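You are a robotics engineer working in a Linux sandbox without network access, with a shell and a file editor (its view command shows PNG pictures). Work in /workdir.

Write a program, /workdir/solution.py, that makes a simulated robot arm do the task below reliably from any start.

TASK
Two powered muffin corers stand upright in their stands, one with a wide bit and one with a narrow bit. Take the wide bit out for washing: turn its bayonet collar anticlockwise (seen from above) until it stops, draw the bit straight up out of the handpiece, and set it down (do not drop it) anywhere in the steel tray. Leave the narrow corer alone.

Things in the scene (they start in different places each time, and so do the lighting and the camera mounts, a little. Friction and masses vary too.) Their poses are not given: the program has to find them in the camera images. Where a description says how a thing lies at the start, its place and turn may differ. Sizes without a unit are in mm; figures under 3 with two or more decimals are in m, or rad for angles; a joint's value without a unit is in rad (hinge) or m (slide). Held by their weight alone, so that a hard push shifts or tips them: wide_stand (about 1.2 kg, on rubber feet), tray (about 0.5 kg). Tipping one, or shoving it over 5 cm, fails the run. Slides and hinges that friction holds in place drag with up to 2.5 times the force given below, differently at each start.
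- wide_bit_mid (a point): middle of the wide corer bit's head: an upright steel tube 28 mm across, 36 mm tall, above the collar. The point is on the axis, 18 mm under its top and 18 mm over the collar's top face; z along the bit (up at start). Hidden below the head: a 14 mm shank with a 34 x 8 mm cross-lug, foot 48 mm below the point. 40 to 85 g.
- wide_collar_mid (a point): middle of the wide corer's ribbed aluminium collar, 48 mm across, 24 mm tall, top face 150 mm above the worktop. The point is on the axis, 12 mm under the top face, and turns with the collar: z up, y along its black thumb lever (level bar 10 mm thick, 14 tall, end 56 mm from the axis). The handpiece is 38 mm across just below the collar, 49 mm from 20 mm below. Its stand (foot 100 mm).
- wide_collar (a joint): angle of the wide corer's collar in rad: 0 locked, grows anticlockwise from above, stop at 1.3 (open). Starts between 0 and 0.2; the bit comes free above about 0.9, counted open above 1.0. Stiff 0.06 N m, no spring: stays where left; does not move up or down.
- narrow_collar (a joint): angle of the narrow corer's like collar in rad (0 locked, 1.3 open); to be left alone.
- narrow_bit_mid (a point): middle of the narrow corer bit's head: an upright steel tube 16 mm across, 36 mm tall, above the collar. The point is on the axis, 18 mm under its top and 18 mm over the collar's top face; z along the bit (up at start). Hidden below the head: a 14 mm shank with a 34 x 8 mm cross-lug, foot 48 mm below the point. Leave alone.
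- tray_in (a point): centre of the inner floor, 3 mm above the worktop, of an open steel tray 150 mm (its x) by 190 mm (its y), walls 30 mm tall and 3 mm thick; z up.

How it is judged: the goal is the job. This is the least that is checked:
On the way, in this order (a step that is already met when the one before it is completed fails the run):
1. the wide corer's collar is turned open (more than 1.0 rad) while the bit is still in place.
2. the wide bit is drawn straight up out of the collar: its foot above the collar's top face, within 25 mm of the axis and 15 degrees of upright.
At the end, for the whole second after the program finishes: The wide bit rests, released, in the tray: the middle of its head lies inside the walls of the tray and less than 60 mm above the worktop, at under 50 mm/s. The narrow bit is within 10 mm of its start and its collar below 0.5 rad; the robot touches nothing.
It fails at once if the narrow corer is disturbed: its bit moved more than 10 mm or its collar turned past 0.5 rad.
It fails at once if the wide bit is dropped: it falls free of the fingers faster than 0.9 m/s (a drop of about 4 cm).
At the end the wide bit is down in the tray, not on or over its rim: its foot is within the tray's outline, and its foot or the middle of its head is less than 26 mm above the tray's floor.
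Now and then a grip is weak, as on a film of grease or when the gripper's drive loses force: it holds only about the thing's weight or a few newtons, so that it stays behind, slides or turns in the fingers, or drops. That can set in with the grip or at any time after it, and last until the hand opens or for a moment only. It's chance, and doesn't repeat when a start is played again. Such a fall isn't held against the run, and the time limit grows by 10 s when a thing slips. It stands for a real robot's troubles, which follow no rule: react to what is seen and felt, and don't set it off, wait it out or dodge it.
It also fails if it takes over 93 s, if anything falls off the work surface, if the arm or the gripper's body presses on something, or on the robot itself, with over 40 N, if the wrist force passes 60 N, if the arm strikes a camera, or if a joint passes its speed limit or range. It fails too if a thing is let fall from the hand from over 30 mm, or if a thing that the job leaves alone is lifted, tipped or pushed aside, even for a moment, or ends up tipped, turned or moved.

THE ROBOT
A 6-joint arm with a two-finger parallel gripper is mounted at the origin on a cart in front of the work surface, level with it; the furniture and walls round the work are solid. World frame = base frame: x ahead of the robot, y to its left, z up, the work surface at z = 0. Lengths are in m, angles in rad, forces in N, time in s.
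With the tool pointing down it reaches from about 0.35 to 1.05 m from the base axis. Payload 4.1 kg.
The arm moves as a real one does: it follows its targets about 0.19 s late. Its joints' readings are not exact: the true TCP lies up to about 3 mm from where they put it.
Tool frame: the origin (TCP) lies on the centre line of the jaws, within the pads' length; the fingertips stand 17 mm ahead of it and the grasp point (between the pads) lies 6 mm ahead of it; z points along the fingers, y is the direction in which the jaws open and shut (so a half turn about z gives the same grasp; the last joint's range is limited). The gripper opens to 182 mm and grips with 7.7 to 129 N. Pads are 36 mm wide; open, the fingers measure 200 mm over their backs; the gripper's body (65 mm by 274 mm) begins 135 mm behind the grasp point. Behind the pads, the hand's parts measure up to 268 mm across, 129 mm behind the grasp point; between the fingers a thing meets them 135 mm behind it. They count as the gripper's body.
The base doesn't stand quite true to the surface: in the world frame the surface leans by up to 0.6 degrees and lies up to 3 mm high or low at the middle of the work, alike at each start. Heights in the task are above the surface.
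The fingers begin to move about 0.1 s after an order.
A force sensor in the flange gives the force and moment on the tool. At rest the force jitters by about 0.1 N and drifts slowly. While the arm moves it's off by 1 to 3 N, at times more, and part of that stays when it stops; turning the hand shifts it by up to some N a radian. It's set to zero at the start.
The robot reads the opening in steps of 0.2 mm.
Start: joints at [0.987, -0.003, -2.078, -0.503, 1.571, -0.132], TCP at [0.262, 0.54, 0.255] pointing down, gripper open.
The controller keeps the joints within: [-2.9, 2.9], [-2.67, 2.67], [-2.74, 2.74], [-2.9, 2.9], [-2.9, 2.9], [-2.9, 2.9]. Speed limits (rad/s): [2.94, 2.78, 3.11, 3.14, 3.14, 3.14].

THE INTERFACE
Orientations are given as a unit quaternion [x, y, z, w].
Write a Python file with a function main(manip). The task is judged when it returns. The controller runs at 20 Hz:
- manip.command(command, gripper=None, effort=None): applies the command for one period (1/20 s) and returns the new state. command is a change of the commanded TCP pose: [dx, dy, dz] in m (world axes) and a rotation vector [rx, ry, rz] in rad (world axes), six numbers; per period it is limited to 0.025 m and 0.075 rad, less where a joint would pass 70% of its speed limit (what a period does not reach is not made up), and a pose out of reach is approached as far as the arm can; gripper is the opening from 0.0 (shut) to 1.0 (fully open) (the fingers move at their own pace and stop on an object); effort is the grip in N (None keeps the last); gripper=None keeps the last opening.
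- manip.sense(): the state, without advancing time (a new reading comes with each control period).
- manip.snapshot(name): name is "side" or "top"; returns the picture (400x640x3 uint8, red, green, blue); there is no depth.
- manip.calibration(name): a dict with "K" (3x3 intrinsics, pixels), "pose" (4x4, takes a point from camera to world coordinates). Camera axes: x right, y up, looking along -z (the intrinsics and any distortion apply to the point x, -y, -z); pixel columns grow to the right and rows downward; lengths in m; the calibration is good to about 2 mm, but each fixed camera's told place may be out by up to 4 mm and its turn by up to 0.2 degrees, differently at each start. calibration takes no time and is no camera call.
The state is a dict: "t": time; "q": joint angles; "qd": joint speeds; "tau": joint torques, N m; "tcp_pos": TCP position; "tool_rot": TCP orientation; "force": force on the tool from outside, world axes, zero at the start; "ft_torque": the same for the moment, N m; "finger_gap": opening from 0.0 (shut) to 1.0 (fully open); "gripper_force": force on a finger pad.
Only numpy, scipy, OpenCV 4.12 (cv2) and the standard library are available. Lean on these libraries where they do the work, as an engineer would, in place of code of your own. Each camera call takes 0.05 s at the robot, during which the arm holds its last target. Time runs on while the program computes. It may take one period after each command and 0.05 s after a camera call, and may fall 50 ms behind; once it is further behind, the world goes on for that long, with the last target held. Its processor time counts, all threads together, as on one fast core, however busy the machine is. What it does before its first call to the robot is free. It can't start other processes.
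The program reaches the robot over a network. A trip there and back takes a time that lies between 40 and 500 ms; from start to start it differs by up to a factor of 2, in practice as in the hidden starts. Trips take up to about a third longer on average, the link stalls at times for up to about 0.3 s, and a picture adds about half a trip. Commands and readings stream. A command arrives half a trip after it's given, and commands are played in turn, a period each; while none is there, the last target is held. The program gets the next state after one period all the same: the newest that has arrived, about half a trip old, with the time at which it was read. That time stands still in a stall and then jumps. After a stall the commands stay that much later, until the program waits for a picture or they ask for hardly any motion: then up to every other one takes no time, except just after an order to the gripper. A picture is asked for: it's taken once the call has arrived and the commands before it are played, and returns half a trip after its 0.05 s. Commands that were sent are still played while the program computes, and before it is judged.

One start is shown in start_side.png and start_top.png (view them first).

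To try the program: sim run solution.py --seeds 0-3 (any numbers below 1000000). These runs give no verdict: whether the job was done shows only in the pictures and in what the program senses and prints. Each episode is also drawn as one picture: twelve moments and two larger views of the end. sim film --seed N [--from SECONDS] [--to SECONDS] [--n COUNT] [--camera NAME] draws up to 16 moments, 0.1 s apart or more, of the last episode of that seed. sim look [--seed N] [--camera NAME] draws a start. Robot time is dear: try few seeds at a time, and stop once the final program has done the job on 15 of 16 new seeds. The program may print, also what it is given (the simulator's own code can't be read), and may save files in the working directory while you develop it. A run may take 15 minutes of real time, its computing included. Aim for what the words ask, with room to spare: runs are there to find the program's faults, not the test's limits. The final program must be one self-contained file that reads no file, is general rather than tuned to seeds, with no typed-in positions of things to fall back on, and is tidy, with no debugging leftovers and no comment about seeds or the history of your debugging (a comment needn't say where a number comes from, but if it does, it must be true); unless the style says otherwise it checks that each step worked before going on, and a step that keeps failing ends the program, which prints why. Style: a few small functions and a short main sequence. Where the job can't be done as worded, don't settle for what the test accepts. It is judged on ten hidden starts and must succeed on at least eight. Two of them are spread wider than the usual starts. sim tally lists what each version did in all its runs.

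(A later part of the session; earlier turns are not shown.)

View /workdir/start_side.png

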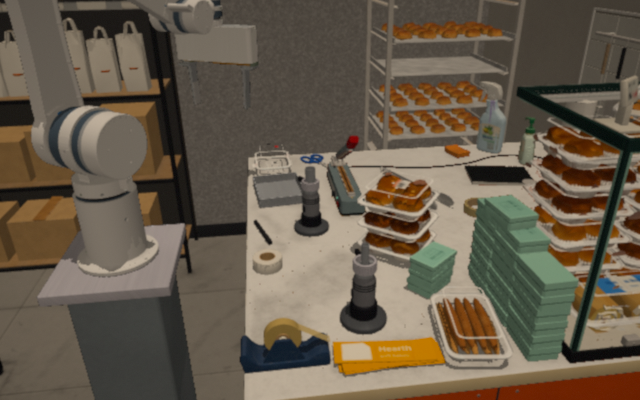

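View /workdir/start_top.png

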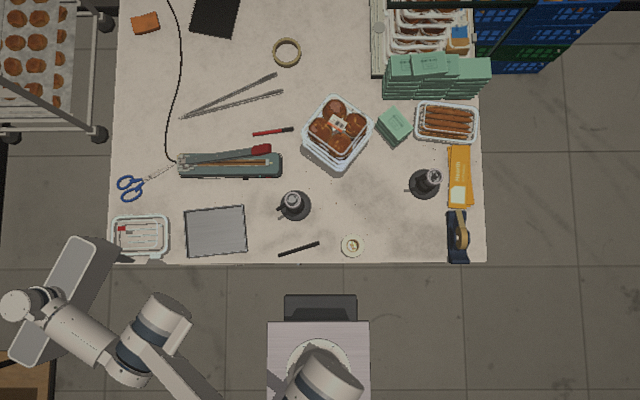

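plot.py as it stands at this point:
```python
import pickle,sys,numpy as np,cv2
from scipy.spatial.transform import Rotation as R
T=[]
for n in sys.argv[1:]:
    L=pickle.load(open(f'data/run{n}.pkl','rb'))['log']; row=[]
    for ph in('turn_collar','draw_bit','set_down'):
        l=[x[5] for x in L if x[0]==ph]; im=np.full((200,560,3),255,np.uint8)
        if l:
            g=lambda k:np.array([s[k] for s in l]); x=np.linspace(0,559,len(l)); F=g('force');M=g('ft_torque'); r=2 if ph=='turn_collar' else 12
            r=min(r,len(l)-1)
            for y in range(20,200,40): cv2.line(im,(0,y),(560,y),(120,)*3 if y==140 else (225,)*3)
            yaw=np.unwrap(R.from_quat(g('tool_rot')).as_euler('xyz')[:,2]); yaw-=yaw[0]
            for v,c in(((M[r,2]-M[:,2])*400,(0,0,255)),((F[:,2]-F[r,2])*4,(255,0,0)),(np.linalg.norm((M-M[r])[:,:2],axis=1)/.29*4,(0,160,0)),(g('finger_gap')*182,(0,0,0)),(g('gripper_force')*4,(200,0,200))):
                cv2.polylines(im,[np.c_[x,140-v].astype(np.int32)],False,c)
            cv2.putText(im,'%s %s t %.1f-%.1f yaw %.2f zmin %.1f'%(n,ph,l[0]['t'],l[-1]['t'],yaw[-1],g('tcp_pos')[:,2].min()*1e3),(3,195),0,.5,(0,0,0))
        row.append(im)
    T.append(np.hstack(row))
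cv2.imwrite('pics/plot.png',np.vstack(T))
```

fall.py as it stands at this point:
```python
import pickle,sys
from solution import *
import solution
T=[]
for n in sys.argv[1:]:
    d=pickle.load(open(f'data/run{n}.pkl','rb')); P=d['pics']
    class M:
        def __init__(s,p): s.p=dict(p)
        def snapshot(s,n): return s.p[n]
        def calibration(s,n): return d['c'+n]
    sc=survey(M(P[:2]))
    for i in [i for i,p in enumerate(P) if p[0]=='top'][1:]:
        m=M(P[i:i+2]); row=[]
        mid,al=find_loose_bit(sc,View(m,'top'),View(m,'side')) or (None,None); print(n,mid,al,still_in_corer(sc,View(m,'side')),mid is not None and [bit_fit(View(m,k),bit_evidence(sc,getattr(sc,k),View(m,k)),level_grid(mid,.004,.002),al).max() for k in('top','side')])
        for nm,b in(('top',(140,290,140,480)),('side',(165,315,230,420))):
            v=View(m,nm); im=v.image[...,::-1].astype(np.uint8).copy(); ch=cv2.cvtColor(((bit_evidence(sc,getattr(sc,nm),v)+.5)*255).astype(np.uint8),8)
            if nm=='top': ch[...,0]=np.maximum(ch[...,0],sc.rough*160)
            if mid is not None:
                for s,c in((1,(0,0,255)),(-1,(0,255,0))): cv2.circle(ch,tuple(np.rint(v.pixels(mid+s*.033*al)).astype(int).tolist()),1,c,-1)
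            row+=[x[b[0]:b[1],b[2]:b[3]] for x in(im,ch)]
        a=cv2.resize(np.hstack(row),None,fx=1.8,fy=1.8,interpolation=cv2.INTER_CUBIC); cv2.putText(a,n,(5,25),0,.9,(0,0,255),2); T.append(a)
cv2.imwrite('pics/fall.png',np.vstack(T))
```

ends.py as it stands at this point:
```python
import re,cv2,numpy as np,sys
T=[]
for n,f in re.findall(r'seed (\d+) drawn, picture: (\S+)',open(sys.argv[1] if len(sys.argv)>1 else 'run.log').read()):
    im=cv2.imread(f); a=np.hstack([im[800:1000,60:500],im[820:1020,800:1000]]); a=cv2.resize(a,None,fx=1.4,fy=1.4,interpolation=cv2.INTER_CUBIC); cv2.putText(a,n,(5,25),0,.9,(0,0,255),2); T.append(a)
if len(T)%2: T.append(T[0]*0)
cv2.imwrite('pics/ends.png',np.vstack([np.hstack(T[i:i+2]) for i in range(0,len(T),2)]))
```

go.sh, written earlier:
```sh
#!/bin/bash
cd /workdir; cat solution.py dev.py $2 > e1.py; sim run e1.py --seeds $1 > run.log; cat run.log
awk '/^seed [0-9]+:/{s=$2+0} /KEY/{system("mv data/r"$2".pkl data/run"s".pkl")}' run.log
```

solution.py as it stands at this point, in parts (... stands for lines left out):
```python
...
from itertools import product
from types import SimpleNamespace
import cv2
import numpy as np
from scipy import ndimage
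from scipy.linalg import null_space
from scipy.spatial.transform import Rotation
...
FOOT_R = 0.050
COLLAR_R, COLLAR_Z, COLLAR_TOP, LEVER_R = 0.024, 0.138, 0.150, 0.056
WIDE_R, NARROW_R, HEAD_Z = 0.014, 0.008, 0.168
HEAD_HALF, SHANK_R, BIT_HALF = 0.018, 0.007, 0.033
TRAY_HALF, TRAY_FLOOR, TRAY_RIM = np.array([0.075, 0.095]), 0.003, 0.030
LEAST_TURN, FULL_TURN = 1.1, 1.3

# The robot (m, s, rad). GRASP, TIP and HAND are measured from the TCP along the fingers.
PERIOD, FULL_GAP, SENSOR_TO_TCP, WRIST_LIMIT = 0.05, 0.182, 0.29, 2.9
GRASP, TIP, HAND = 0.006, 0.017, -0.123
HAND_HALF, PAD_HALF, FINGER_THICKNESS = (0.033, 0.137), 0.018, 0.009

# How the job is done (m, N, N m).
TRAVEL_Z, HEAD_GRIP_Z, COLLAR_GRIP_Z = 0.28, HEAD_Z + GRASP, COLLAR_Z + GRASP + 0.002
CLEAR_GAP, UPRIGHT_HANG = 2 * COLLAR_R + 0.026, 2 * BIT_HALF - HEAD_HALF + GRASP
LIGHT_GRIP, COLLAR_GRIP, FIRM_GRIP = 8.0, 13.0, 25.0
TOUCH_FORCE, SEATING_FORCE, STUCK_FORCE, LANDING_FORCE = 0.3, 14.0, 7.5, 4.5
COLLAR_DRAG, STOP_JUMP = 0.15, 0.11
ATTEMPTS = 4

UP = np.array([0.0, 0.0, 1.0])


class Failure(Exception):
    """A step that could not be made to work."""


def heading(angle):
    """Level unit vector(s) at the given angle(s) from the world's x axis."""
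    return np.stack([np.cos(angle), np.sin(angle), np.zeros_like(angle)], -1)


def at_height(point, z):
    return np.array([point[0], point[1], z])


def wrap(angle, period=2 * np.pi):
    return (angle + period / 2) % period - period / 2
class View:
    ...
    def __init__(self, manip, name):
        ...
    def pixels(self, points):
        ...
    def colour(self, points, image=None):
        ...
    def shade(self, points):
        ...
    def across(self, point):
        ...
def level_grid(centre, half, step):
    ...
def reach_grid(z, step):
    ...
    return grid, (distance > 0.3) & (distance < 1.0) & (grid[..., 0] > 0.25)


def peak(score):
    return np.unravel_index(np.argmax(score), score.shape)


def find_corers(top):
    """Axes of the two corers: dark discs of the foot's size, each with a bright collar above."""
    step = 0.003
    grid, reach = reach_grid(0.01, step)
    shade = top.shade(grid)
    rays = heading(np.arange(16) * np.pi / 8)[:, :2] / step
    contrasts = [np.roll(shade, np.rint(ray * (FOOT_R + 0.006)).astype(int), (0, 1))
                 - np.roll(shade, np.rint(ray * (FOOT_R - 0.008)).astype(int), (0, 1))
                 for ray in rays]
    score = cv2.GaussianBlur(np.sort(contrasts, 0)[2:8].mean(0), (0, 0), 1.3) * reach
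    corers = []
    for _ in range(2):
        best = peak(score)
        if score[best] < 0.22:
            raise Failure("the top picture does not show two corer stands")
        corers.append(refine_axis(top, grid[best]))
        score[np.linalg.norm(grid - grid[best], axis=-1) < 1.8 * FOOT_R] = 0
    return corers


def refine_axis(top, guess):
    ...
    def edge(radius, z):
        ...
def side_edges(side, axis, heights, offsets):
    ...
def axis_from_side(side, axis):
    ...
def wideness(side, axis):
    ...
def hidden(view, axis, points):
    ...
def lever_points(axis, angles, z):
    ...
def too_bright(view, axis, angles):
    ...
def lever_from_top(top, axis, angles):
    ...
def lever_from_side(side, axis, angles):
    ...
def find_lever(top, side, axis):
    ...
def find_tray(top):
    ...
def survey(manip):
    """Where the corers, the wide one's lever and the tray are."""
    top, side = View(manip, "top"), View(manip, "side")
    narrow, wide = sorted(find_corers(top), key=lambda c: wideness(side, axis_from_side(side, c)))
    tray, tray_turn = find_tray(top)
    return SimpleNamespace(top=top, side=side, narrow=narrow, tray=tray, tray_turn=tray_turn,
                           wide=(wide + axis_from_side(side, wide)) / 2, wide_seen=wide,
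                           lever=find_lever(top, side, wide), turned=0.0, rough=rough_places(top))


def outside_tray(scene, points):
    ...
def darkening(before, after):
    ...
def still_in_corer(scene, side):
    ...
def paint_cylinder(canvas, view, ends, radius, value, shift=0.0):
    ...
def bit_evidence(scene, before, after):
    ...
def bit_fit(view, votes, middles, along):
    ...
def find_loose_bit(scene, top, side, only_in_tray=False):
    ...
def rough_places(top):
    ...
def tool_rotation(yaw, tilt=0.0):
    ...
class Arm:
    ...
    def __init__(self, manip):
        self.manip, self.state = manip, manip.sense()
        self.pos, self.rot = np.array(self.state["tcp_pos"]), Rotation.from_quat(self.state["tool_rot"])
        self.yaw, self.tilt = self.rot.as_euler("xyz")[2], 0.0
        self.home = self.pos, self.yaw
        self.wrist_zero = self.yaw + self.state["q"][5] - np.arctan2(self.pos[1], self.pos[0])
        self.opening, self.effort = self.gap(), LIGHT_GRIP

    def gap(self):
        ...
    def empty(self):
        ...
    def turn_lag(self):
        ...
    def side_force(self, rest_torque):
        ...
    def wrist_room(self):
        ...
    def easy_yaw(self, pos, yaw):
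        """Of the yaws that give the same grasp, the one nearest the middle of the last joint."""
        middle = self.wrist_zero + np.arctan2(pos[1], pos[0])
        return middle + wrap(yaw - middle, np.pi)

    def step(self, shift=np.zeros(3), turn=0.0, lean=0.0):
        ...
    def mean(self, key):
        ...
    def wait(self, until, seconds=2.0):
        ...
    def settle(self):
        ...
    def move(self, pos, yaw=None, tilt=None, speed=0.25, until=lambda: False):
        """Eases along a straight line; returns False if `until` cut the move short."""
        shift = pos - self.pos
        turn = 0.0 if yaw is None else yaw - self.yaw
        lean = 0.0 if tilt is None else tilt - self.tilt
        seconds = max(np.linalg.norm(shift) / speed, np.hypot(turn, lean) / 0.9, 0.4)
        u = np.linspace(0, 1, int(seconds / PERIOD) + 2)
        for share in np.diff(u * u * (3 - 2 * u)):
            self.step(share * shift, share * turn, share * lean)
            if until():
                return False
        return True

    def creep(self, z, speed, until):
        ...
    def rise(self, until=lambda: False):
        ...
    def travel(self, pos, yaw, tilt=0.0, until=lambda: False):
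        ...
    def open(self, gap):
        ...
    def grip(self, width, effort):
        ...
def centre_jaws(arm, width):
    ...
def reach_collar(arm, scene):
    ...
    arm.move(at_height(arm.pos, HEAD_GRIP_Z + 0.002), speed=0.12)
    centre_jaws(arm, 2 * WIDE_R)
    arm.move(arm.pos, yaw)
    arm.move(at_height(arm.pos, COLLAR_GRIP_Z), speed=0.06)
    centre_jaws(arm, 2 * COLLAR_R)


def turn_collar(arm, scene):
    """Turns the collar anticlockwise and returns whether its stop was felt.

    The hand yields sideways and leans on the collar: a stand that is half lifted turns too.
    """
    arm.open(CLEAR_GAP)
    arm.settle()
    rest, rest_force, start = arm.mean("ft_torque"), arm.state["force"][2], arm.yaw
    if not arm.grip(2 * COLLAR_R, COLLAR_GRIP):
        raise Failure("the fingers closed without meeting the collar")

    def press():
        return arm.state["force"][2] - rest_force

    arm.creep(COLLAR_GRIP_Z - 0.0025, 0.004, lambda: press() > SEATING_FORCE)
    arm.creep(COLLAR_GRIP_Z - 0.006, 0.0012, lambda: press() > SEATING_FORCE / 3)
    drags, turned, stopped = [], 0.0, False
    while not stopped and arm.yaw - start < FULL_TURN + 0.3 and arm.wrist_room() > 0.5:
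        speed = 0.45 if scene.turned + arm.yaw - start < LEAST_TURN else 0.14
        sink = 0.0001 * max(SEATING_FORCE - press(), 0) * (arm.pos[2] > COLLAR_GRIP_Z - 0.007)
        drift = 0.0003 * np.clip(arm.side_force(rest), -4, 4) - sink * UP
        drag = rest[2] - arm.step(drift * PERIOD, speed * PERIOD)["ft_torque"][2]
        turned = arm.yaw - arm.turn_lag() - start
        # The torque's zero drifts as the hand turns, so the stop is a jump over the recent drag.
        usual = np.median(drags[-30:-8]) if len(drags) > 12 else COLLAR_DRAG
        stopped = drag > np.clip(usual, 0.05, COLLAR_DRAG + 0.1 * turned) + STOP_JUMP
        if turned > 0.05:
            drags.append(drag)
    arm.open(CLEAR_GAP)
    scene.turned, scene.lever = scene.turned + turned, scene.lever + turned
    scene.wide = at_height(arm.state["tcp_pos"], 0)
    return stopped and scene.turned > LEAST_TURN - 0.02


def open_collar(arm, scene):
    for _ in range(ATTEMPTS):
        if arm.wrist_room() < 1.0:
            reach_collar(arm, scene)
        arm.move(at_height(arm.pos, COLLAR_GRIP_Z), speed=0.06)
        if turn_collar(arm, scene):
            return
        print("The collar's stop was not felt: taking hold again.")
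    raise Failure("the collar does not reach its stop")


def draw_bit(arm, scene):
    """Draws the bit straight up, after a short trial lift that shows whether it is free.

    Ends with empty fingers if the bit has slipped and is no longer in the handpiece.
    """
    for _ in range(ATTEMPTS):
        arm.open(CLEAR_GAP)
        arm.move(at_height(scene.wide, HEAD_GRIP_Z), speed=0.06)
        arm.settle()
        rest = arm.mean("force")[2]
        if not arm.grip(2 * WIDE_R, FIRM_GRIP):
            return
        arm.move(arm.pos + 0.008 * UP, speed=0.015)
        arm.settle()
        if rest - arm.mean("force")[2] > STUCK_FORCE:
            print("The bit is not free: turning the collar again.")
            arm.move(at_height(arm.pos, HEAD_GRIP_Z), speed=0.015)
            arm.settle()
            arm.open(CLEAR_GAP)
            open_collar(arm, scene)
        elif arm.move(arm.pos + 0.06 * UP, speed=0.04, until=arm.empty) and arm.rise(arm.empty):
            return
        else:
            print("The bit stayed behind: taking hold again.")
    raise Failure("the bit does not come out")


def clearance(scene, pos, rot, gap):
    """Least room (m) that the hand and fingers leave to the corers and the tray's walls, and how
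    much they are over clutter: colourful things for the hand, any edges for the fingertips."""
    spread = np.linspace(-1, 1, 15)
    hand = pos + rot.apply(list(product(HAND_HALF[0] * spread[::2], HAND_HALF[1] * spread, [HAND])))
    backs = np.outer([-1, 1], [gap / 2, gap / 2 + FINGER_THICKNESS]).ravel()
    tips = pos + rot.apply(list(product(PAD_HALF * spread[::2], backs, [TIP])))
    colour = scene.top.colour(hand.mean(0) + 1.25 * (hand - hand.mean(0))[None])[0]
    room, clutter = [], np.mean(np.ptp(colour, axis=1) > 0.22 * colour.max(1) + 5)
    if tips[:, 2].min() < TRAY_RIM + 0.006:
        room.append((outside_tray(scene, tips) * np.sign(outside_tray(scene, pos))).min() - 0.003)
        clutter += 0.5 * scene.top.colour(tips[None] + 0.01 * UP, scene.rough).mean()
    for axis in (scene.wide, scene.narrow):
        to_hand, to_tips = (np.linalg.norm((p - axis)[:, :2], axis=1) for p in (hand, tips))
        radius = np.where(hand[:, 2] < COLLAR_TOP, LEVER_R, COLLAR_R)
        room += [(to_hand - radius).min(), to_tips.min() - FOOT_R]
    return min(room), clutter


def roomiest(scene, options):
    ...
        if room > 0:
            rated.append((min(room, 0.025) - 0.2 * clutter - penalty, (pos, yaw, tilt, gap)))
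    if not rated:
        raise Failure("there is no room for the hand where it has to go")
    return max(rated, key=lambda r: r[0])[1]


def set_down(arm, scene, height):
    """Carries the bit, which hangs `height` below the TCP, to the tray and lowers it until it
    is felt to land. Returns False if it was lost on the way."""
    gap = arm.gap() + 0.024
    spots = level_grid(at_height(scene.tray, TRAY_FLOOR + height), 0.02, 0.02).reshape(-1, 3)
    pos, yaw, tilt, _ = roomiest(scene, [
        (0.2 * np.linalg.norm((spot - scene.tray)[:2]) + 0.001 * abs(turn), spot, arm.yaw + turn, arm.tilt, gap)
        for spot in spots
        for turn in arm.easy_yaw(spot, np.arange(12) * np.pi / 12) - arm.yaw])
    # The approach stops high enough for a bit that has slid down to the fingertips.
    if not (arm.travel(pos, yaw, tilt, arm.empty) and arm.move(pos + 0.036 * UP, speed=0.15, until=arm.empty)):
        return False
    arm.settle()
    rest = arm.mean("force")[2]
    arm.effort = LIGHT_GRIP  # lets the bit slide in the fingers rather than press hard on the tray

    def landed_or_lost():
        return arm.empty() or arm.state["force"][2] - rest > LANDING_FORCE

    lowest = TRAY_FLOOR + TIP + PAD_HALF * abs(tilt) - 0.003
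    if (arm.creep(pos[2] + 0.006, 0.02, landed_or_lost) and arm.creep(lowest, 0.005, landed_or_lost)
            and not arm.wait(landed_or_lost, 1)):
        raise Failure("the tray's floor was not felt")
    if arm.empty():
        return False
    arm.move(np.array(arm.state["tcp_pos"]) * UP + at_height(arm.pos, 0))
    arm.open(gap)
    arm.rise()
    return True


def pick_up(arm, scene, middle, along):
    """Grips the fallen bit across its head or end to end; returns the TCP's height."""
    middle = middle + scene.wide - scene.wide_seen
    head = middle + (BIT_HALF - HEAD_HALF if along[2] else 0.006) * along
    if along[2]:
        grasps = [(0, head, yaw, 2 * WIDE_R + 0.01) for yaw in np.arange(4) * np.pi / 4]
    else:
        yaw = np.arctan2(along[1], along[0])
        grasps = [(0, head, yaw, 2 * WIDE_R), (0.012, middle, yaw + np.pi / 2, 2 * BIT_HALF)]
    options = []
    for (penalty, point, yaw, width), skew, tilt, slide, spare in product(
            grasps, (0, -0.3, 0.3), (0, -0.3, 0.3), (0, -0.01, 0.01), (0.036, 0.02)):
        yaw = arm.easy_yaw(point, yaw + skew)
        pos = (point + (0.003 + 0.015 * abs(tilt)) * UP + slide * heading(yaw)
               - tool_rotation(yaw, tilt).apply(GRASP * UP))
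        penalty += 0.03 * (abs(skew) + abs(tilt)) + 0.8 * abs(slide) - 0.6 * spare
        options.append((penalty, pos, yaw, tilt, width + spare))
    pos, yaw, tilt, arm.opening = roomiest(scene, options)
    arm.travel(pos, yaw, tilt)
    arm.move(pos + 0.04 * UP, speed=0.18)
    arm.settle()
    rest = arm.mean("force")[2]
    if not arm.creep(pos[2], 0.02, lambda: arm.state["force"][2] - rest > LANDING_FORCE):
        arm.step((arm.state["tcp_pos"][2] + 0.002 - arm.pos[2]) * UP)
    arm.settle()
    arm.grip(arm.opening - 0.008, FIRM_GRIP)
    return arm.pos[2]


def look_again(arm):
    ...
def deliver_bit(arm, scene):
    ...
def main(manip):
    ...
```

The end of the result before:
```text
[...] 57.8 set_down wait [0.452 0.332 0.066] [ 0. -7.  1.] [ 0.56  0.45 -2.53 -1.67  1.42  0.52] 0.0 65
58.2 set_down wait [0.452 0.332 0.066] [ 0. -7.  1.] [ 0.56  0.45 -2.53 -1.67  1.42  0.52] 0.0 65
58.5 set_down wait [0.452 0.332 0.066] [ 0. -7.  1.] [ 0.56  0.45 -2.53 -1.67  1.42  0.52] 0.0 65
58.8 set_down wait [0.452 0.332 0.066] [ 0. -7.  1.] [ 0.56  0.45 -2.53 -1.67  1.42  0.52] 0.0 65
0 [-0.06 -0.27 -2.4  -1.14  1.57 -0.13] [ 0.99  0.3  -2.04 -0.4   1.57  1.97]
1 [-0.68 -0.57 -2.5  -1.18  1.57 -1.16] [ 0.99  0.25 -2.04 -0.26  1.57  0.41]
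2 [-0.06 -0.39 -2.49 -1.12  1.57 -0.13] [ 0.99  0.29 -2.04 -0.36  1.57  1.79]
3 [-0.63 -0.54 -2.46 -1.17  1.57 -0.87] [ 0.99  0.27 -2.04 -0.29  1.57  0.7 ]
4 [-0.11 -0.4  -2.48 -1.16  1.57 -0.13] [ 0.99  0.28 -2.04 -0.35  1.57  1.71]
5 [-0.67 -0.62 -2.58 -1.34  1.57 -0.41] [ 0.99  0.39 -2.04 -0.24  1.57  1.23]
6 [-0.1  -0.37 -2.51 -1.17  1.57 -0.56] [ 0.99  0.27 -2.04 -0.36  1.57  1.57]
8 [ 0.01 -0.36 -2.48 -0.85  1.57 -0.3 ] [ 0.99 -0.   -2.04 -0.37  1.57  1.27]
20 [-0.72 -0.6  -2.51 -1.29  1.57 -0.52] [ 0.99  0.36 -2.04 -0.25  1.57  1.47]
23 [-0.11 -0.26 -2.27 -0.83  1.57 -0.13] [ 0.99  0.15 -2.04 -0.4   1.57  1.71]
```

```bash
cd /workdir; python3 - <<'E'
s=open('solution.py').read()
i=s.index('        """Eases along a straight line'); j=s.index('    def creep')
s=s[:i]+'''        """Eases along a line that bends only to keep off the base; False if `until` cut it short."""
        start, shift = self.pos, pos - self.pos
        turn = 0.0 if yaw is None else yaw - self.yaw
        lean = 0.0 if tilt is None else tilt - self.tilt
        wrist_turn = turn - (bearing(pos) - bearing(start))
        seconds = max(np.linalg.norm(shift) / speed, np.hypot(turn, lean) / TURN_SPEED,
                      abs(wrist_turn) / TURN_SPEED, 0.4)
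        nearest = min(NEAREST_REACH, np.hypot(*start[:2]), np.hypot(*pos[:2]))
        u = np.linspace(0, 1, int(seconds / PERIOD) + 2)
        progress = u * u * (3 - 2 * u)
        for done, share in zip(progress[1:], np.diff(progress)):
            point = start + done * shift
            point[:2] *= max(1, nearest / np.hypot(*point[:2]))
            self.step(point - self.pos, share * turn, share * lean)
            if until():
                return False
        return True

'''+s[j:]
s=s.replace("np.arctan2(self.pos[1], self.pos[0])","bearing(self.pos)").replace("np.arctan2(pos[1], pos[0])","bearing(pos)").replace("np.arctan2(along[1], along[0])","bearing(along)")
s=s.replace("def at_height",'def bearing(vector):\n    return np.arctan2(vector[1], vector[0])\n\n\ndef at_height')
s=s.replace("ATTEMPTS = 4","TURN_SPEED, NEAREST_REACH = 0.9, 0.41\nATTEMPTS = 4").replace("(m, N, N m).","(m, N, N m, rad/s).")
open('solution.py','w').write(s)
E
cat > f_slip.py <<'E'
def FAULT(s,arm,ph,names,g):
    if ph=='turn_collar' and names[1]=='turn_collar':
        s.n+=1
        if 15<s.n<45: return .050/.182
    if ph=='draw_bit' and s.fired is None and arm.opening<.03:
        if arm.state['tcp_pos'][2]<.2: return .031/.182
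        s.fired=1
    return g
E
./go.sh 7 f_drop.py; ./go.sh 10,11 f_slip.py; python3 plot.py 7 10 11; python3 fall.py 7 10 11
```

View /workdir/pics/plot.png

View /workdir/pics/fall.png

```text
seed 7: ran (70.12 s, 0.97 s of it while the program computed)
  peaks (forces smoothed over 0.04 s; joint_speed as a share of its limit): {'wrist_N': 20.59, 'joint_speed': 0.42}
  printed:
    HARNESS pose (array([0.452, 0.332, 0.057]), np.float64(-0.26179938779914946), np.float64(0.0), 0.05158375054896794) (np.float64(0.16352949894265936), np.float64(0.0))
    HARNESS drop at [ 0.48823647 -0.17404454  0.28      ]
    The bit slipped from the fingers: looking for it.
    HARNESS found (array([ 0.504, -0.056,  0.014]), array([-0.25881905, -0.96592583,  0.        ]))
    HARNESS pose (array([ 0.49527516, -0.07356188,  0.02723202]), np.float64(1.308996938995747), -0.3, 0.064) (np.float64(0.010157982458891955), np.float64(0.034469783306121826))
    HARNESS pose (array([0.452     , 0.332     , 0.03023202]), np.float64(1.0471975511965974), np.float64(-0.30000000000000004), 0.05158375054896794) (np.float64(0.03155608612672508), np.float64(3.07411901303567e-05))
    HARNESS found (array([0.466, 0.35 , 0.014]), array([-0.5      , -0.8660254,  0.       ]))
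    The wide bit is in the tray.
    KEY 63185
seed 7 drawn, picture: /workdir/pics/film_54_7.png
1 run
seed 10: ran (63.21 s, 0.77 s of it while the program computed)
  peaks (forces smoothed over 0.04 s; joint_speed as a share of its limit): {'wrist_N': 30.03, 'joint_speed': 0.42}
  printed:
    The collar's stop was not felt: taking hold again.
    The bit stayed behind: taking hold again.
    The wide bit is in the tray.
    KEY 23207
seed 11: ran (65.3 s, 0.75 s of it while the program computed)
  peaks (forces smoothed over 0.04 s; joint_speed as a share of its limit): {'wrist_N': 27.31, 'joint_speed': 0.42}
  printed:
    The collar's stop was not felt: taking hold again.
    The bit stayed behind: taking hold again.
    The wide bit is in the tray.
    KEY 20700
seed 10 drawn, picture: /workdir/pics/film_56_10.png
seed 11 drawn, picture: /workdir/pics/film_56_11.png
2 run
7 [ 0.504 -0.056  0.014] [-0.25881905 -0.96592583  0.        ] False [np.float32(65.147705), np.float32(1.7692513e-15)]
7 [0.466 0.35  0.014] [-0.5       -0.8660254  0.       ] False [np.float32(59.71729), np.float32(52.133423)]
10 [0.466 0.31  0.033] [0. 0. 1.] False [np.float32(21.613049), np.float32(0.77481925)]
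11 [0.442 0.2   0.014] [0.70710678 0.70710678 0.        ] False [np.float32(81.06102), np.float32(43.81807)]
```

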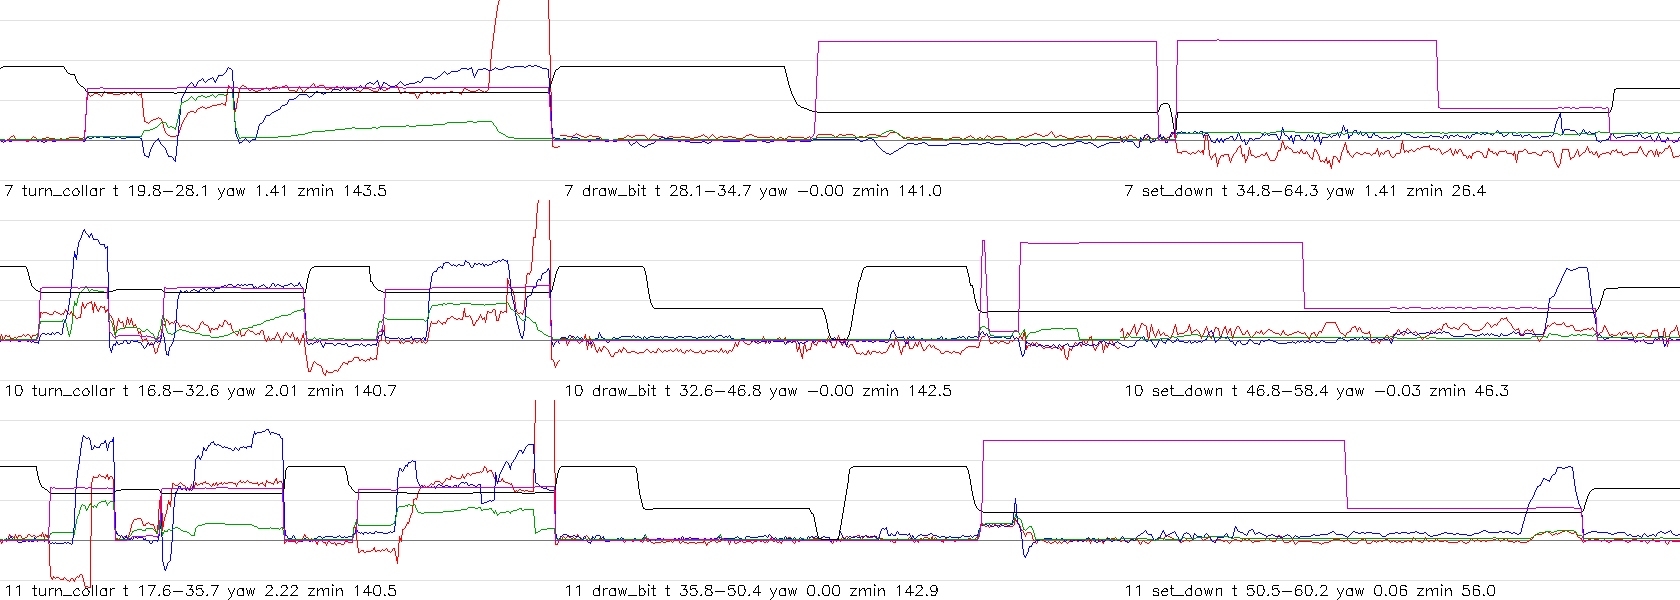

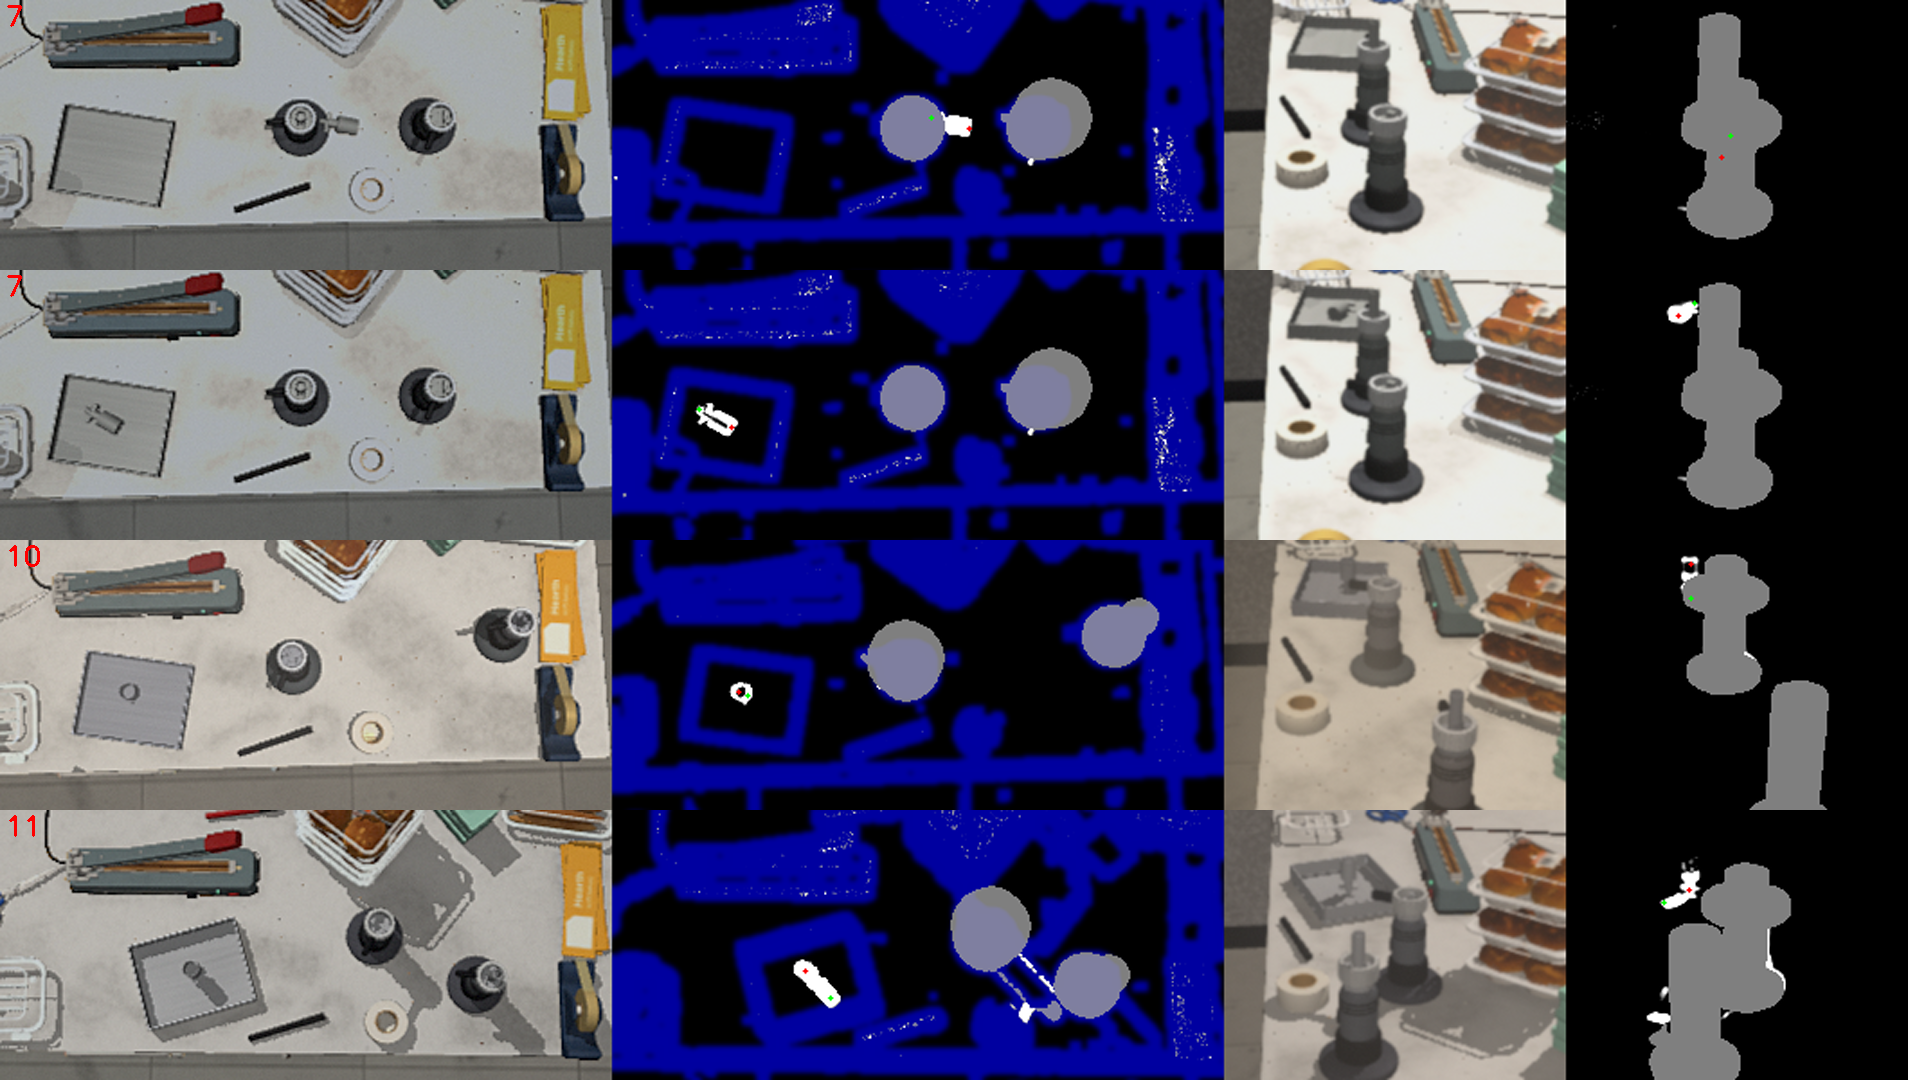

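```bash
cd /workdir; python3 - <<'E'
s=open('solution.py').read()
def sub(a,b,new):
    global s
    i=s.index(a); j=s.index(b,i); s=s[:i]+new+s[j:]
sub('def draw_bit','def clearance','''def lifts_freely(arm, rest_force):
    """Lifts a little, then clear of the collar; False if the whole corer comes along."""
    for lift, speed in ((0.008, 0.015), (0.06, 0.04)):
        arm.move(arm.pos + lift * UP, speed=speed, until=arm.empty)
        arm.settle()
        if rest_force - arm.mean("force")[2] > STUCK_FORCE:
            return False
    return True


def draw_bit(arm, scene):
    """Draws the bit straight up. Ends with empty fingers if it has slipped and fallen away."""
    for _ in range(ATTEMPTS):
        arm.open(CLEAR_GAP)
        arm.move(at_height(scene.wide, HEAD_GRIP_Z), speed=0.06)
        arm.settle()
        rest_force = arm.mean("force")[2]
        if not arm.grip(2 * WIDE_R, FIRM_GRIP):
            return
        if not lifts_freely(arm, rest_force):
            print("The bit is not free: turning the collar again.")
            arm.move(at_height(arm.pos, HEAD_GRIP_Z), speed=0.015)
            arm.open(CLEAR_GAP)
            open_collar(arm, scene)
        elif arm.empty():
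            print("The bit stayed behind: taking hold again.")
        else:
            return
    raise Failure("the bit does not come out")


''')
sub('def set_down','def pick_up','''def lower_until_landed(arm, expected_z):
    """Lowers the bit until the tray is felt to bear it; False if it is lost first."""
    arm.settle()
    rest_force = arm.mean("force")[2]
    arm.effort = LIGHT_GRIP  # lets the bit slide in the fingers rather than press hard on the tray
    lowest = TRAY_FLOOR + TIP + PAD_HALF * abs(arm.tilt) - 0.003

    def touched_or_lost():
        return arm.empty() or arm.state["force"][2] - rest_force > LANDING_FORCE

    while not arm.empty():
        if arm.pos[2] < lowest + 0.0001:
            raise Failure("the tray's floor was not felt")
        if arm.creep(min(expected_z + 0.006, arm.pos[2] - 0.0002), 0.016, touched_or_lost):
            arm.creep(lowest, 0.005, touched_or_lost)
        arm.wait(lambda: arm.state["tcp_pos"][2] < arm.pos[2] + 0.002, 1.2)
        if arm.mean("force")[2] - rest_force > LANDING_FORCE:
            return not arm.empty()
    return False


def set_down(arm, scene, hang):
    """Sets the bit, which hangs `hang` below the TCP, down in the tray; False if it is lost."""
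    gap = arm.gap() + 0.024
    spots = level_grid(at_height(scene.tray, TRAY_FLOOR + hang), 0.02, 0.02).reshape(-1, 3)
    pos, yaw, tilt, _ = roomiest(scene, [
        (0.2 * np.hypot(*(spot - scene.tray)[:2]) + 0.001 * abs(yaw - arm.yaw), spot, yaw, arm.tilt, gap)
        for spot in spots for yaw in arm.easy_yaw(spot, np.arange(12) * np.pi / 12)])
    # The quick approach ends high enough for a bit that has slid down to the fingertips.
    if not (arm.travel(pos, yaw, tilt, arm.empty)
            and arm.move(pos + 0.036 * UP, speed=0.15, until=arm.empty)
            and lower_until_landed(arm, pos[2])):
        return False
    arm.move(arm.pos + 0.001 * UP)
    arm.open(gap)
    return True


''')
s=s.replace("def find_corers(top):\n    \"\"\"Axes of the two corers: dark discs of the foot's size, each with a bright collar above.\"\"\"","def find_corers(top):\n    \"\"\"Axes of the two corers, found by their stands: dark discs of the foot's size.\"\"\"")
s=s.replace('''    """Where the corers, the wide one's lever and the tray are."""''','''    """Where the corers, the wide one's lever and the tray are.

    `wide_seen` stays the axis as the top camera has it; `wide` is later corrected by touch.
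    """''')
open('solution.py','w').write(s)
E
sed -n '1,50p;/- the job/,$p' solution.py; wc -l solution.py; sim run solution.py --seeds 1000-1003 | tee run.log; python3 ends.py
```

View /workdir/pics/ends.png

```text
"""Unlock the wide muffin corer's collar, draw its bit out and stand it in the tray.

The two cameras find the things to within some millimetres; the fingers then feel for the
corer's axis, so that turning the collar does not push its stand about.
"""
from itertools import product
from types import SimpleNamespace

import cv2
import numpy as np
from scipy import ndimage
from scipy.linalg import null_space
from scipy.spatial.transform import Rotation

# The things (m, rad). R is a radius, Z a height above the worktop.
FOOT_R = 0.050
COLLAR_R, COLLAR_Z, COLLAR_TOP, LEVER_R = 0.024, 0.138, 0.150, 0.056
WIDE_R, NARROW_R, HEAD_Z = 0.014, 0.008, 0.168
HEAD_HALF, SHANK_R, BIT_HALF = 0.018, 0.007, 0.033
TRAY_HALF, TRAY_FLOOR, TRAY_RIM = np.array([0.075, 0.095]), 0.003, 0.030
LEAST_TURN, FULL_TURN = 1.1, 1.3

# The robot (m, s, rad). GRASP, TIP and HAND are measured from the TCP along the fingers.
PERIOD, FULL_GAP, SENSOR_TO_TCP, WRIST_LIMIT = 0.05, 0.182, 0.29, 2.9
GRASP, TIP, HAND = 0.006, 0.017, -0.123
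HAND_HALF, PAD_HALF, FINGER_THICKNESS = (0.033, 0.137), 0.018, 0.009

# How the job is done (m, N, N m, rad/s).
TRAVEL_Z, HEAD_GRIP_Z, COLLAR_GRIP_Z = 0.28, HEAD_Z + GRASP, COLLAR_Z + GRASP + 0.002
CLEAR_GAP, UPRIGHT_HANG = 2 * COLLAR_R + 0.026, 2 * BIT_HALF - HEAD_HALF + GRASP
LIGHT_GRIP, COLLAR_GRIP, FIRM_GRIP = 8.0, 13.0, 25.0
TOUCH_FORCE, SEATING_FORCE, STUCK_FORCE, LANDING_FORCE = 0.3, 14.0, 7.5, 4.5
COLLAR_DRAG, STOP_JUMP = 0.15, 0.11
TURN_SPEED, NEAREST_REACH = 0.9, 0.41
ATTEMPTS = 4

UP = np.array([0.0, 0.0, 1.0])


class Failure(Exception):
    """A step that could not be made to work."""


def heading(angle):
    """Level unit vector(s) at the given angle(s) from the world's x axis."""
    return np.stack([np.cos(angle), np.sin(angle), np.zeros_like(angle)], -1)


def bearing(vector):
    return np.arctan2(vector[1], vector[0])
# ---------------------------------------------------------------- the job

def centre_jaws(arm, width):
    """Closes until a pad touches a round thing, then centres the jaws on it."""
    arm.opening, arm.effort = width + 0.020, LIGHT_GRIP
    arm.settle()
    if arm.state["gripper_force"] > TOUCH_FORCE:
        arm.open(width + 0.040)
    rest, jaws = arm.mean("ft_torque"), arm.rot.apply([0, 1, 0])
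    gap = arm.gap()
    while arm.state["gripper_force"] < TOUCH_FORCE:
        gap = arm.gap()
        if gap < width - 0.004:
            raise Failure(f"the fingers find nothing {width * 1000:.0f} mm wide where it was seen")
        arm.opening = max(arm.opening - 0.00035, width - 0.005)
        arm.step()
    offset = max(gap - width + 0.0005, 0) / 2 * np.sign(arm.side_force(rest) @ jaws)
    arm.opening = CLEAR_GAP
    arm.move(at_height(arm.state["tcp_pos"] + offset * jaws, arm.pos[2]))


def reach_collar(arm, scene):
    """Centres on the bit along the lever, then on the collar across the lever."""
    yaw = arm.easy_yaw(scene.wide, scene.lever + 1.0) - 1.0
    arm.opening = CLEAR_GAP
    arm.travel(scene.wide, yaw + np.pi / 2)
    arm.move(at_height(arm.pos, HEAD_GRIP_Z + 0.002), speed=0.12)
    centre_jaws(arm, 2 * WIDE_R)
    arm.move(arm.pos, yaw)
    arm.move(at_height(arm.pos, COLLAR_GRIP_Z), speed=0.06)
    centre_jaws(arm, 2 * COLLAR_R)


def turn_collar(arm, scene):
    """Turns the collar anticlockwise and returns whether its stop was felt.

    The hand yields sideways and leans on the collar: a stand that is half lifted turns too.
    """
    arm.open(CLEAR_GAP)
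    arm.settle()
    rest, rest_force, start = arm.mean("ft_torque"), arm.state["force"][2], arm.yaw
    if not arm.grip(2 * COLLAR_R, COLLAR_GRIP):
        raise Failure("the fingers closed without meeting the collar")

    def press():
        return arm.state["force"][2] - rest_force

    arm.creep(COLLAR_GRIP_Z - 0.0025, 0.004, lambda: press() > SEATING_FORCE)
    arm.creep(COLLAR_GRIP_Z - 0.006, 0.0012, lambda: press() > SEATING_FORCE / 3)
    drags, turned, stopped = [], 0.0, False
    while not stopped and arm.yaw - start < FULL_TURN + 0.3 and arm.wrist_room() > 0.5:
        speed = 0.45 if scene.turned + arm.yaw - start < LEAST_TURN else 0.14
        sink = 0.0001 * max(SEATING_FORCE - press(), 0) * (arm.pos[2] > COLLAR_GRIP_Z - 0.007)
        drift = 0.0003 * np.clip(arm.side_force(rest), -4, 4) - sink * UP
        drag = rest[2] - arm.step(drift * PERIOD, speed * PERIOD)["ft_torque"][2]
        turned = arm.yaw - arm.turn_lag() - start
        # The torque's zero drifts as the hand turns, so the stop is a jump over the recent drag.
        usual = np.median(drags[-30:-8]) if len(drags) > 12 else COLLAR_DRAG
        stopped = drag > np.clip(usual, 0.05, COLLAR_DRAG + 0.1 * turned) + STOP_JUMP
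        if turned > 0.05:
            drags.append(drag)
    arm.open(CLEAR_GAP)
    scene.turned, scene.lever = scene.turned + turned, scene.lever + turned
    scene.wide = at_height(arm.state["tcp_pos"], 0)
    return stopped and scene.turned > LEAST_TURN - 0.02


def open_collar(arm, scene):
    for _ in range(ATTEMPTS):
        if arm.wrist_room() < 1.0:
            reach_collar(arm, scene)
        arm.move(at_height(arm.pos, COLLAR_GRIP_Z), speed=0.06)
        if turn_collar(arm, scene):
            return
        print("The collar's stop was not felt: taking hold again.")
    raise Failure("the collar does not reach its stop")


def lifts_freely(arm, rest_force):
    """Lifts a little, then clear of the collar; False if the whole corer comes along."""
    for lift, speed in ((0.008, 0.015), (0.06, 0.04)):
        arm.move(arm.pos + lift * UP, speed=speed, until=arm.empty)
        arm.settle()
        if rest_force - arm.mean("force")[2] > STUCK_FORCE:
            return False
    return True


def draw_bit(arm, scene):
    """Draws the bit straight up. Ends with empty fingers if it has slipped and fallen away."""
    for _ in range(ATTEMPTS):
        arm.open(CLEAR_GAP)
        arm.move(at_height(scene.wide, HEAD_GRIP_Z), speed=0.06)
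        arm.settle()
        rest_force = arm.mean("force")[2]
        if not arm.grip(2 * WIDE_R, FIRM_GRIP):
            return
        if not lifts_freely(arm, rest_force):
            print("The bit is not free: turning the collar again.")
            arm.move(at_height(arm.pos, HEAD_GRIP_Z), speed=0.015)
            arm.open(CLEAR_GAP)
            open_collar(arm, scene)
        elif arm.empty():
            print("The bit stayed behind: taking hold again.")
        else:
            return
    raise Failure("the bit does not come out")


def clearance(scene, pos, rot, gap):
    """Least room (m) that the hand and fingers leave to the corers and the tray's walls, and how
    much they are over clutter: colourful things for the hand, any edges for the fingertips."""
    spread = np.linspace(-1, 1, 15)
    hand = pos + rot.apply(list(product(HAND_HALF[0] * spread[::2], HAND_HALF[1] * spread, [HAND])))
    backs = np.outer([-1, 1], [gap / 2, gap / 2 + FINGER_THICKNESS]).ravel()
    tips = pos + rot.apply(list(product(PAD_HALF * spread[::2], backs, [TIP])))
    colour = scene.top.colour(hand.mean(0) + 1.25 * (hand - hand.mean(0))[None])[0]
    room, clutter = [], np.mean(np.ptp(colour, axis=1) > 0.22 * colour.max(1) + 5)
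    if tips[:, 2].min() < TRAY_RIM + 0.006:
        room.append((outside_tray(scene, tips) * np.sign(outside_tray(scene, pos))).min() - 0.003)
        clutter += 0.5 * scene.top.colour(tips[None] + 0.01 * UP, scene.rough).mean()
    for axis in (scene.wide, scene.narrow):
        to_hand, to_tips = (np.linalg.norm((p - axis)[:, :2], axis=1) for p in (hand, tips))
        radius = np.where(hand[:, 2] < COLLAR_TOP, LEVER_R, COLLAR_R)
        room += [(to_hand - radius).min(), to_tips.min() - FOOT_R]
    return min(room), clutter


def roomiest(scene, options):
    """Of (penalty, TCP, yaw, tilt, gap) options, the one that keeps best clear of everything."""
    rated = []
    for penalty, pos, yaw, tilt, gap in options:
        room, clutter = clearance(scene, pos, tool_rotation(yaw, tilt), gap)
        if room > 0:
            rated.append((min(room, 0.025) - 0.2 * clutter - penalty, (pos, yaw, tilt, gap)))
    if not rated:
        raise Failure("there is no room for the hand where it has to go")
    return max(rated, key=lambda r: r[0])[1]


def lower_until_landed(arm, expected_z):
    """Lowers the bit until the tray is felt to bear it; False if it is lost first."""
    arm.settle()
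    rest_force = arm.mean("force")[2]
    arm.effort = LIGHT_GRIP  # lets the bit slide in the fingers rather than press hard on the tray
    lowest = TRAY_FLOOR + TIP + PAD_HALF * abs(arm.tilt) - 0.003

    def touched_or_lost():
        return arm.empty() or arm.state["force"][2] - rest_force > LANDING_FORCE

    while not arm.empty():
        if arm.pos[2] < lowest + 0.0001:
            raise Failure("the tray's floor was not felt")
        if arm.creep(min(expected_z + 0.006, arm.pos[2] - 0.0002), 0.016, touched_or_lost):
            arm.creep(lowest, 0.005, touched_or_lost)
        arm.wait(lambda: arm.state["tcp_pos"][2] < arm.pos[2] + 0.002, 1.2)
        if arm.mean("force")[2] - rest_force > LANDING_FORCE:
            return not arm.empty()
    return False


def set_down(arm, scene, hang):
    """Sets the bit, which hangs `hang` below the TCP, down in the tray; False if it is lost."""
    gap = arm.gap() + 0.024
    spots = level_grid(at_height(scene.tray, TRAY_FLOOR + hang), 0.02, 0.02).reshape(-1, 3)
    pos, yaw, tilt, _ = roomiest(scene, [
        (0.2 * np.hypot(*(spot - scene.tray)[:2]) + 0.001 * abs(yaw - arm.yaw), spot, yaw, arm.tilt, gap)
        for spot in spots for yaw in arm.easy_yaw(spot, np.arange(12) * np.pi / 12)])
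    # The quick approach ends high enough for a bit that has slid down to the fingertips.
    if not (arm.travel(pos, yaw, tilt, arm.empty)
            and arm.move(pos + 0.036 * UP, speed=0.15, until=arm.empty)
            and lower_until_landed(arm, pos[2])):
        return False
    arm.move(arm.pos + 0.001 * UP)
    arm.open(gap)
    return True


def pick_up(arm, scene, middle, along):
    """Grips the fallen bit across its head or end to end; returns the TCP's height."""
    middle = middle + scene.wide - scene.wide_seen
    head = middle + (BIT_HALF - HEAD_HALF if along[2] else 0.006) * along
    if along[2]:
        grasps = [(0, head, yaw, 2 * WIDE_R + 0.01) for yaw in np.arange(4) * np.pi / 4]
    else:
        yaw = bearing(along)
        grasps = [(0, head, yaw, 2 * WIDE_R), (0.012, middle, yaw + np.pi / 2, 2 * BIT_HALF)]
    options = []
    for (penalty, point, yaw, width), skew, tilt, slide, spare in product(
            grasps, (0, -0.3, 0.3), (0, -0.3, 0.3), (0, -0.01, 0.01), (0.036, 0.02)):
        yaw = arm.easy_yaw(point, yaw + skew)
        pos = (point + (0.003 + 0.015 * abs(tilt)) * UP + slide * heading(yaw)
               - tool_rotation(yaw, tilt).apply(GRASP * UP))
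        penalty += 0.03 * (abs(skew) + abs(tilt)) + 0.8 * abs(slide) - 0.6 * spare
        options.append((penalty, pos, yaw, tilt, width + spare))
    pos, yaw, tilt, arm.opening = roomiest(scene, options)
    arm.travel(pos, yaw, tilt)
    arm.move(pos + 0.04 * UP, speed=0.18)
    arm.settle()
    rest = arm.mean("force")[2]
    if not arm.creep(pos[2], 0.02, lambda: arm.state["force"][2] - rest > LANDING_FORCE):
        arm.step((arm.state["tcp_pos"][2] + 0.002 - arm.pos[2]) * UP)
    arm.settle()
    arm.grip(arm.opening - 0.008, FIRM_GRIP)
    return arm.pos[2]


def look_again(arm):
    """Top and side views, taken with the arm back where it stood for the survey."""
    arm.rise()
    arm.opening = FULL_GAP
    arm.move(*arm.home, tilt=0.0)
    arm.settle()
    return View(arm.manip, "top"), View(arm.manip, "side")


def deliver_bit(arm, scene):
    """Brings the drawn bit to the tray and sees that it is there; fetches it if it has slipped."""
    hang = UPRIGHT_HANG
    for _ in range(ATTEMPTS):
        landed = not arm.empty() and set_down(arm, scene, hang)
        if not landed:
            print("The bit slipped from the fingers: looking for it.")
        top, side = look_again(arm)
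        if not landed and still_in_corer(scene, side):
            arm.opening, hang = CLEAR_GAP, UPRIGHT_HANG
            arm.travel(scene.wide, arm.easy_yaw(scene.wide, scene.lever))
            draw_bit(arm, scene)
            continue
        bit = find_loose_bit(scene, top, side, only_in_tray=landed)
        if bit is None:
            raise Failure("the bit was set down but cannot be seen in the tray" if landed
                          else "the fallen bit cannot be seen")
        middle, along = bit
        if landed or outside_tray(scene, middle + np.outer([-0.7, 0.7], BIT_HALF * along)).max() < 0:
            return
        hang = pick_up(arm, scene, middle, along)
    raise Failure("the bit keeps slipping from the fingers")


def main(manip):
    try:
        scene = survey(manip)
        arm = Arm(manip)
        reach_collar(arm, scene)
        open_collar(arm, scene)
        draw_bit(arm, scene)
        deliver_bit(arm, scene)
        print("The wide bit is in the tray.")
    except Failure as failure:
        print(f"Stopped: {failure}.")
699 solution.py
seed 1000: ran (54.1 s, 0.78 s of it while the program computed)
  peaks (forces smoothed over 0.04 s; joint_speed as a share of its limit): {'wrist_N': 26.55, 'joint_speed': 0.42}
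  printed:
    The wide bit is in the tray.
seed 1001: ran (49.84 s, 0.71 s of it while the program computed)
  peaks (forces smoothed over 0.04 s; joint_speed as a share of its limit): {'wrist_N': 20.65, 'joint_speed': 0.42}
  printed:
    The wide bit is in the tray.
seed 1002: ran (51.08 s, 0.73 s of it while the program computed)
  peaks (forces smoothed over 0.04 s; joint_speed as a share of its limit): {'wrist_N': 25.38, 'joint_speed': 0.42}
  printed:
    The wide bit is in the tray.
seed 1003: ran (49.24 s, 0.74 s of it while the program computed)
  peaks (forces smoothed over 0.04 s; joint_speed as a share of its limit): {'wrist_N': 28.94, 'joint_speed': 0.42}
  printed:
    The wide bit is in the tray.
seed 1000 drawn, picture: /workdir/pics/film_60_1000.png
seed 1001 drawn, picture: /workdir/pics/film_60_1001.png
seed 1002 drawn, picture: /workdir/pics/film_60_1002.png
seed 1003 drawn, picture: /workdir/pics/film_60_1003.png
4 run
```

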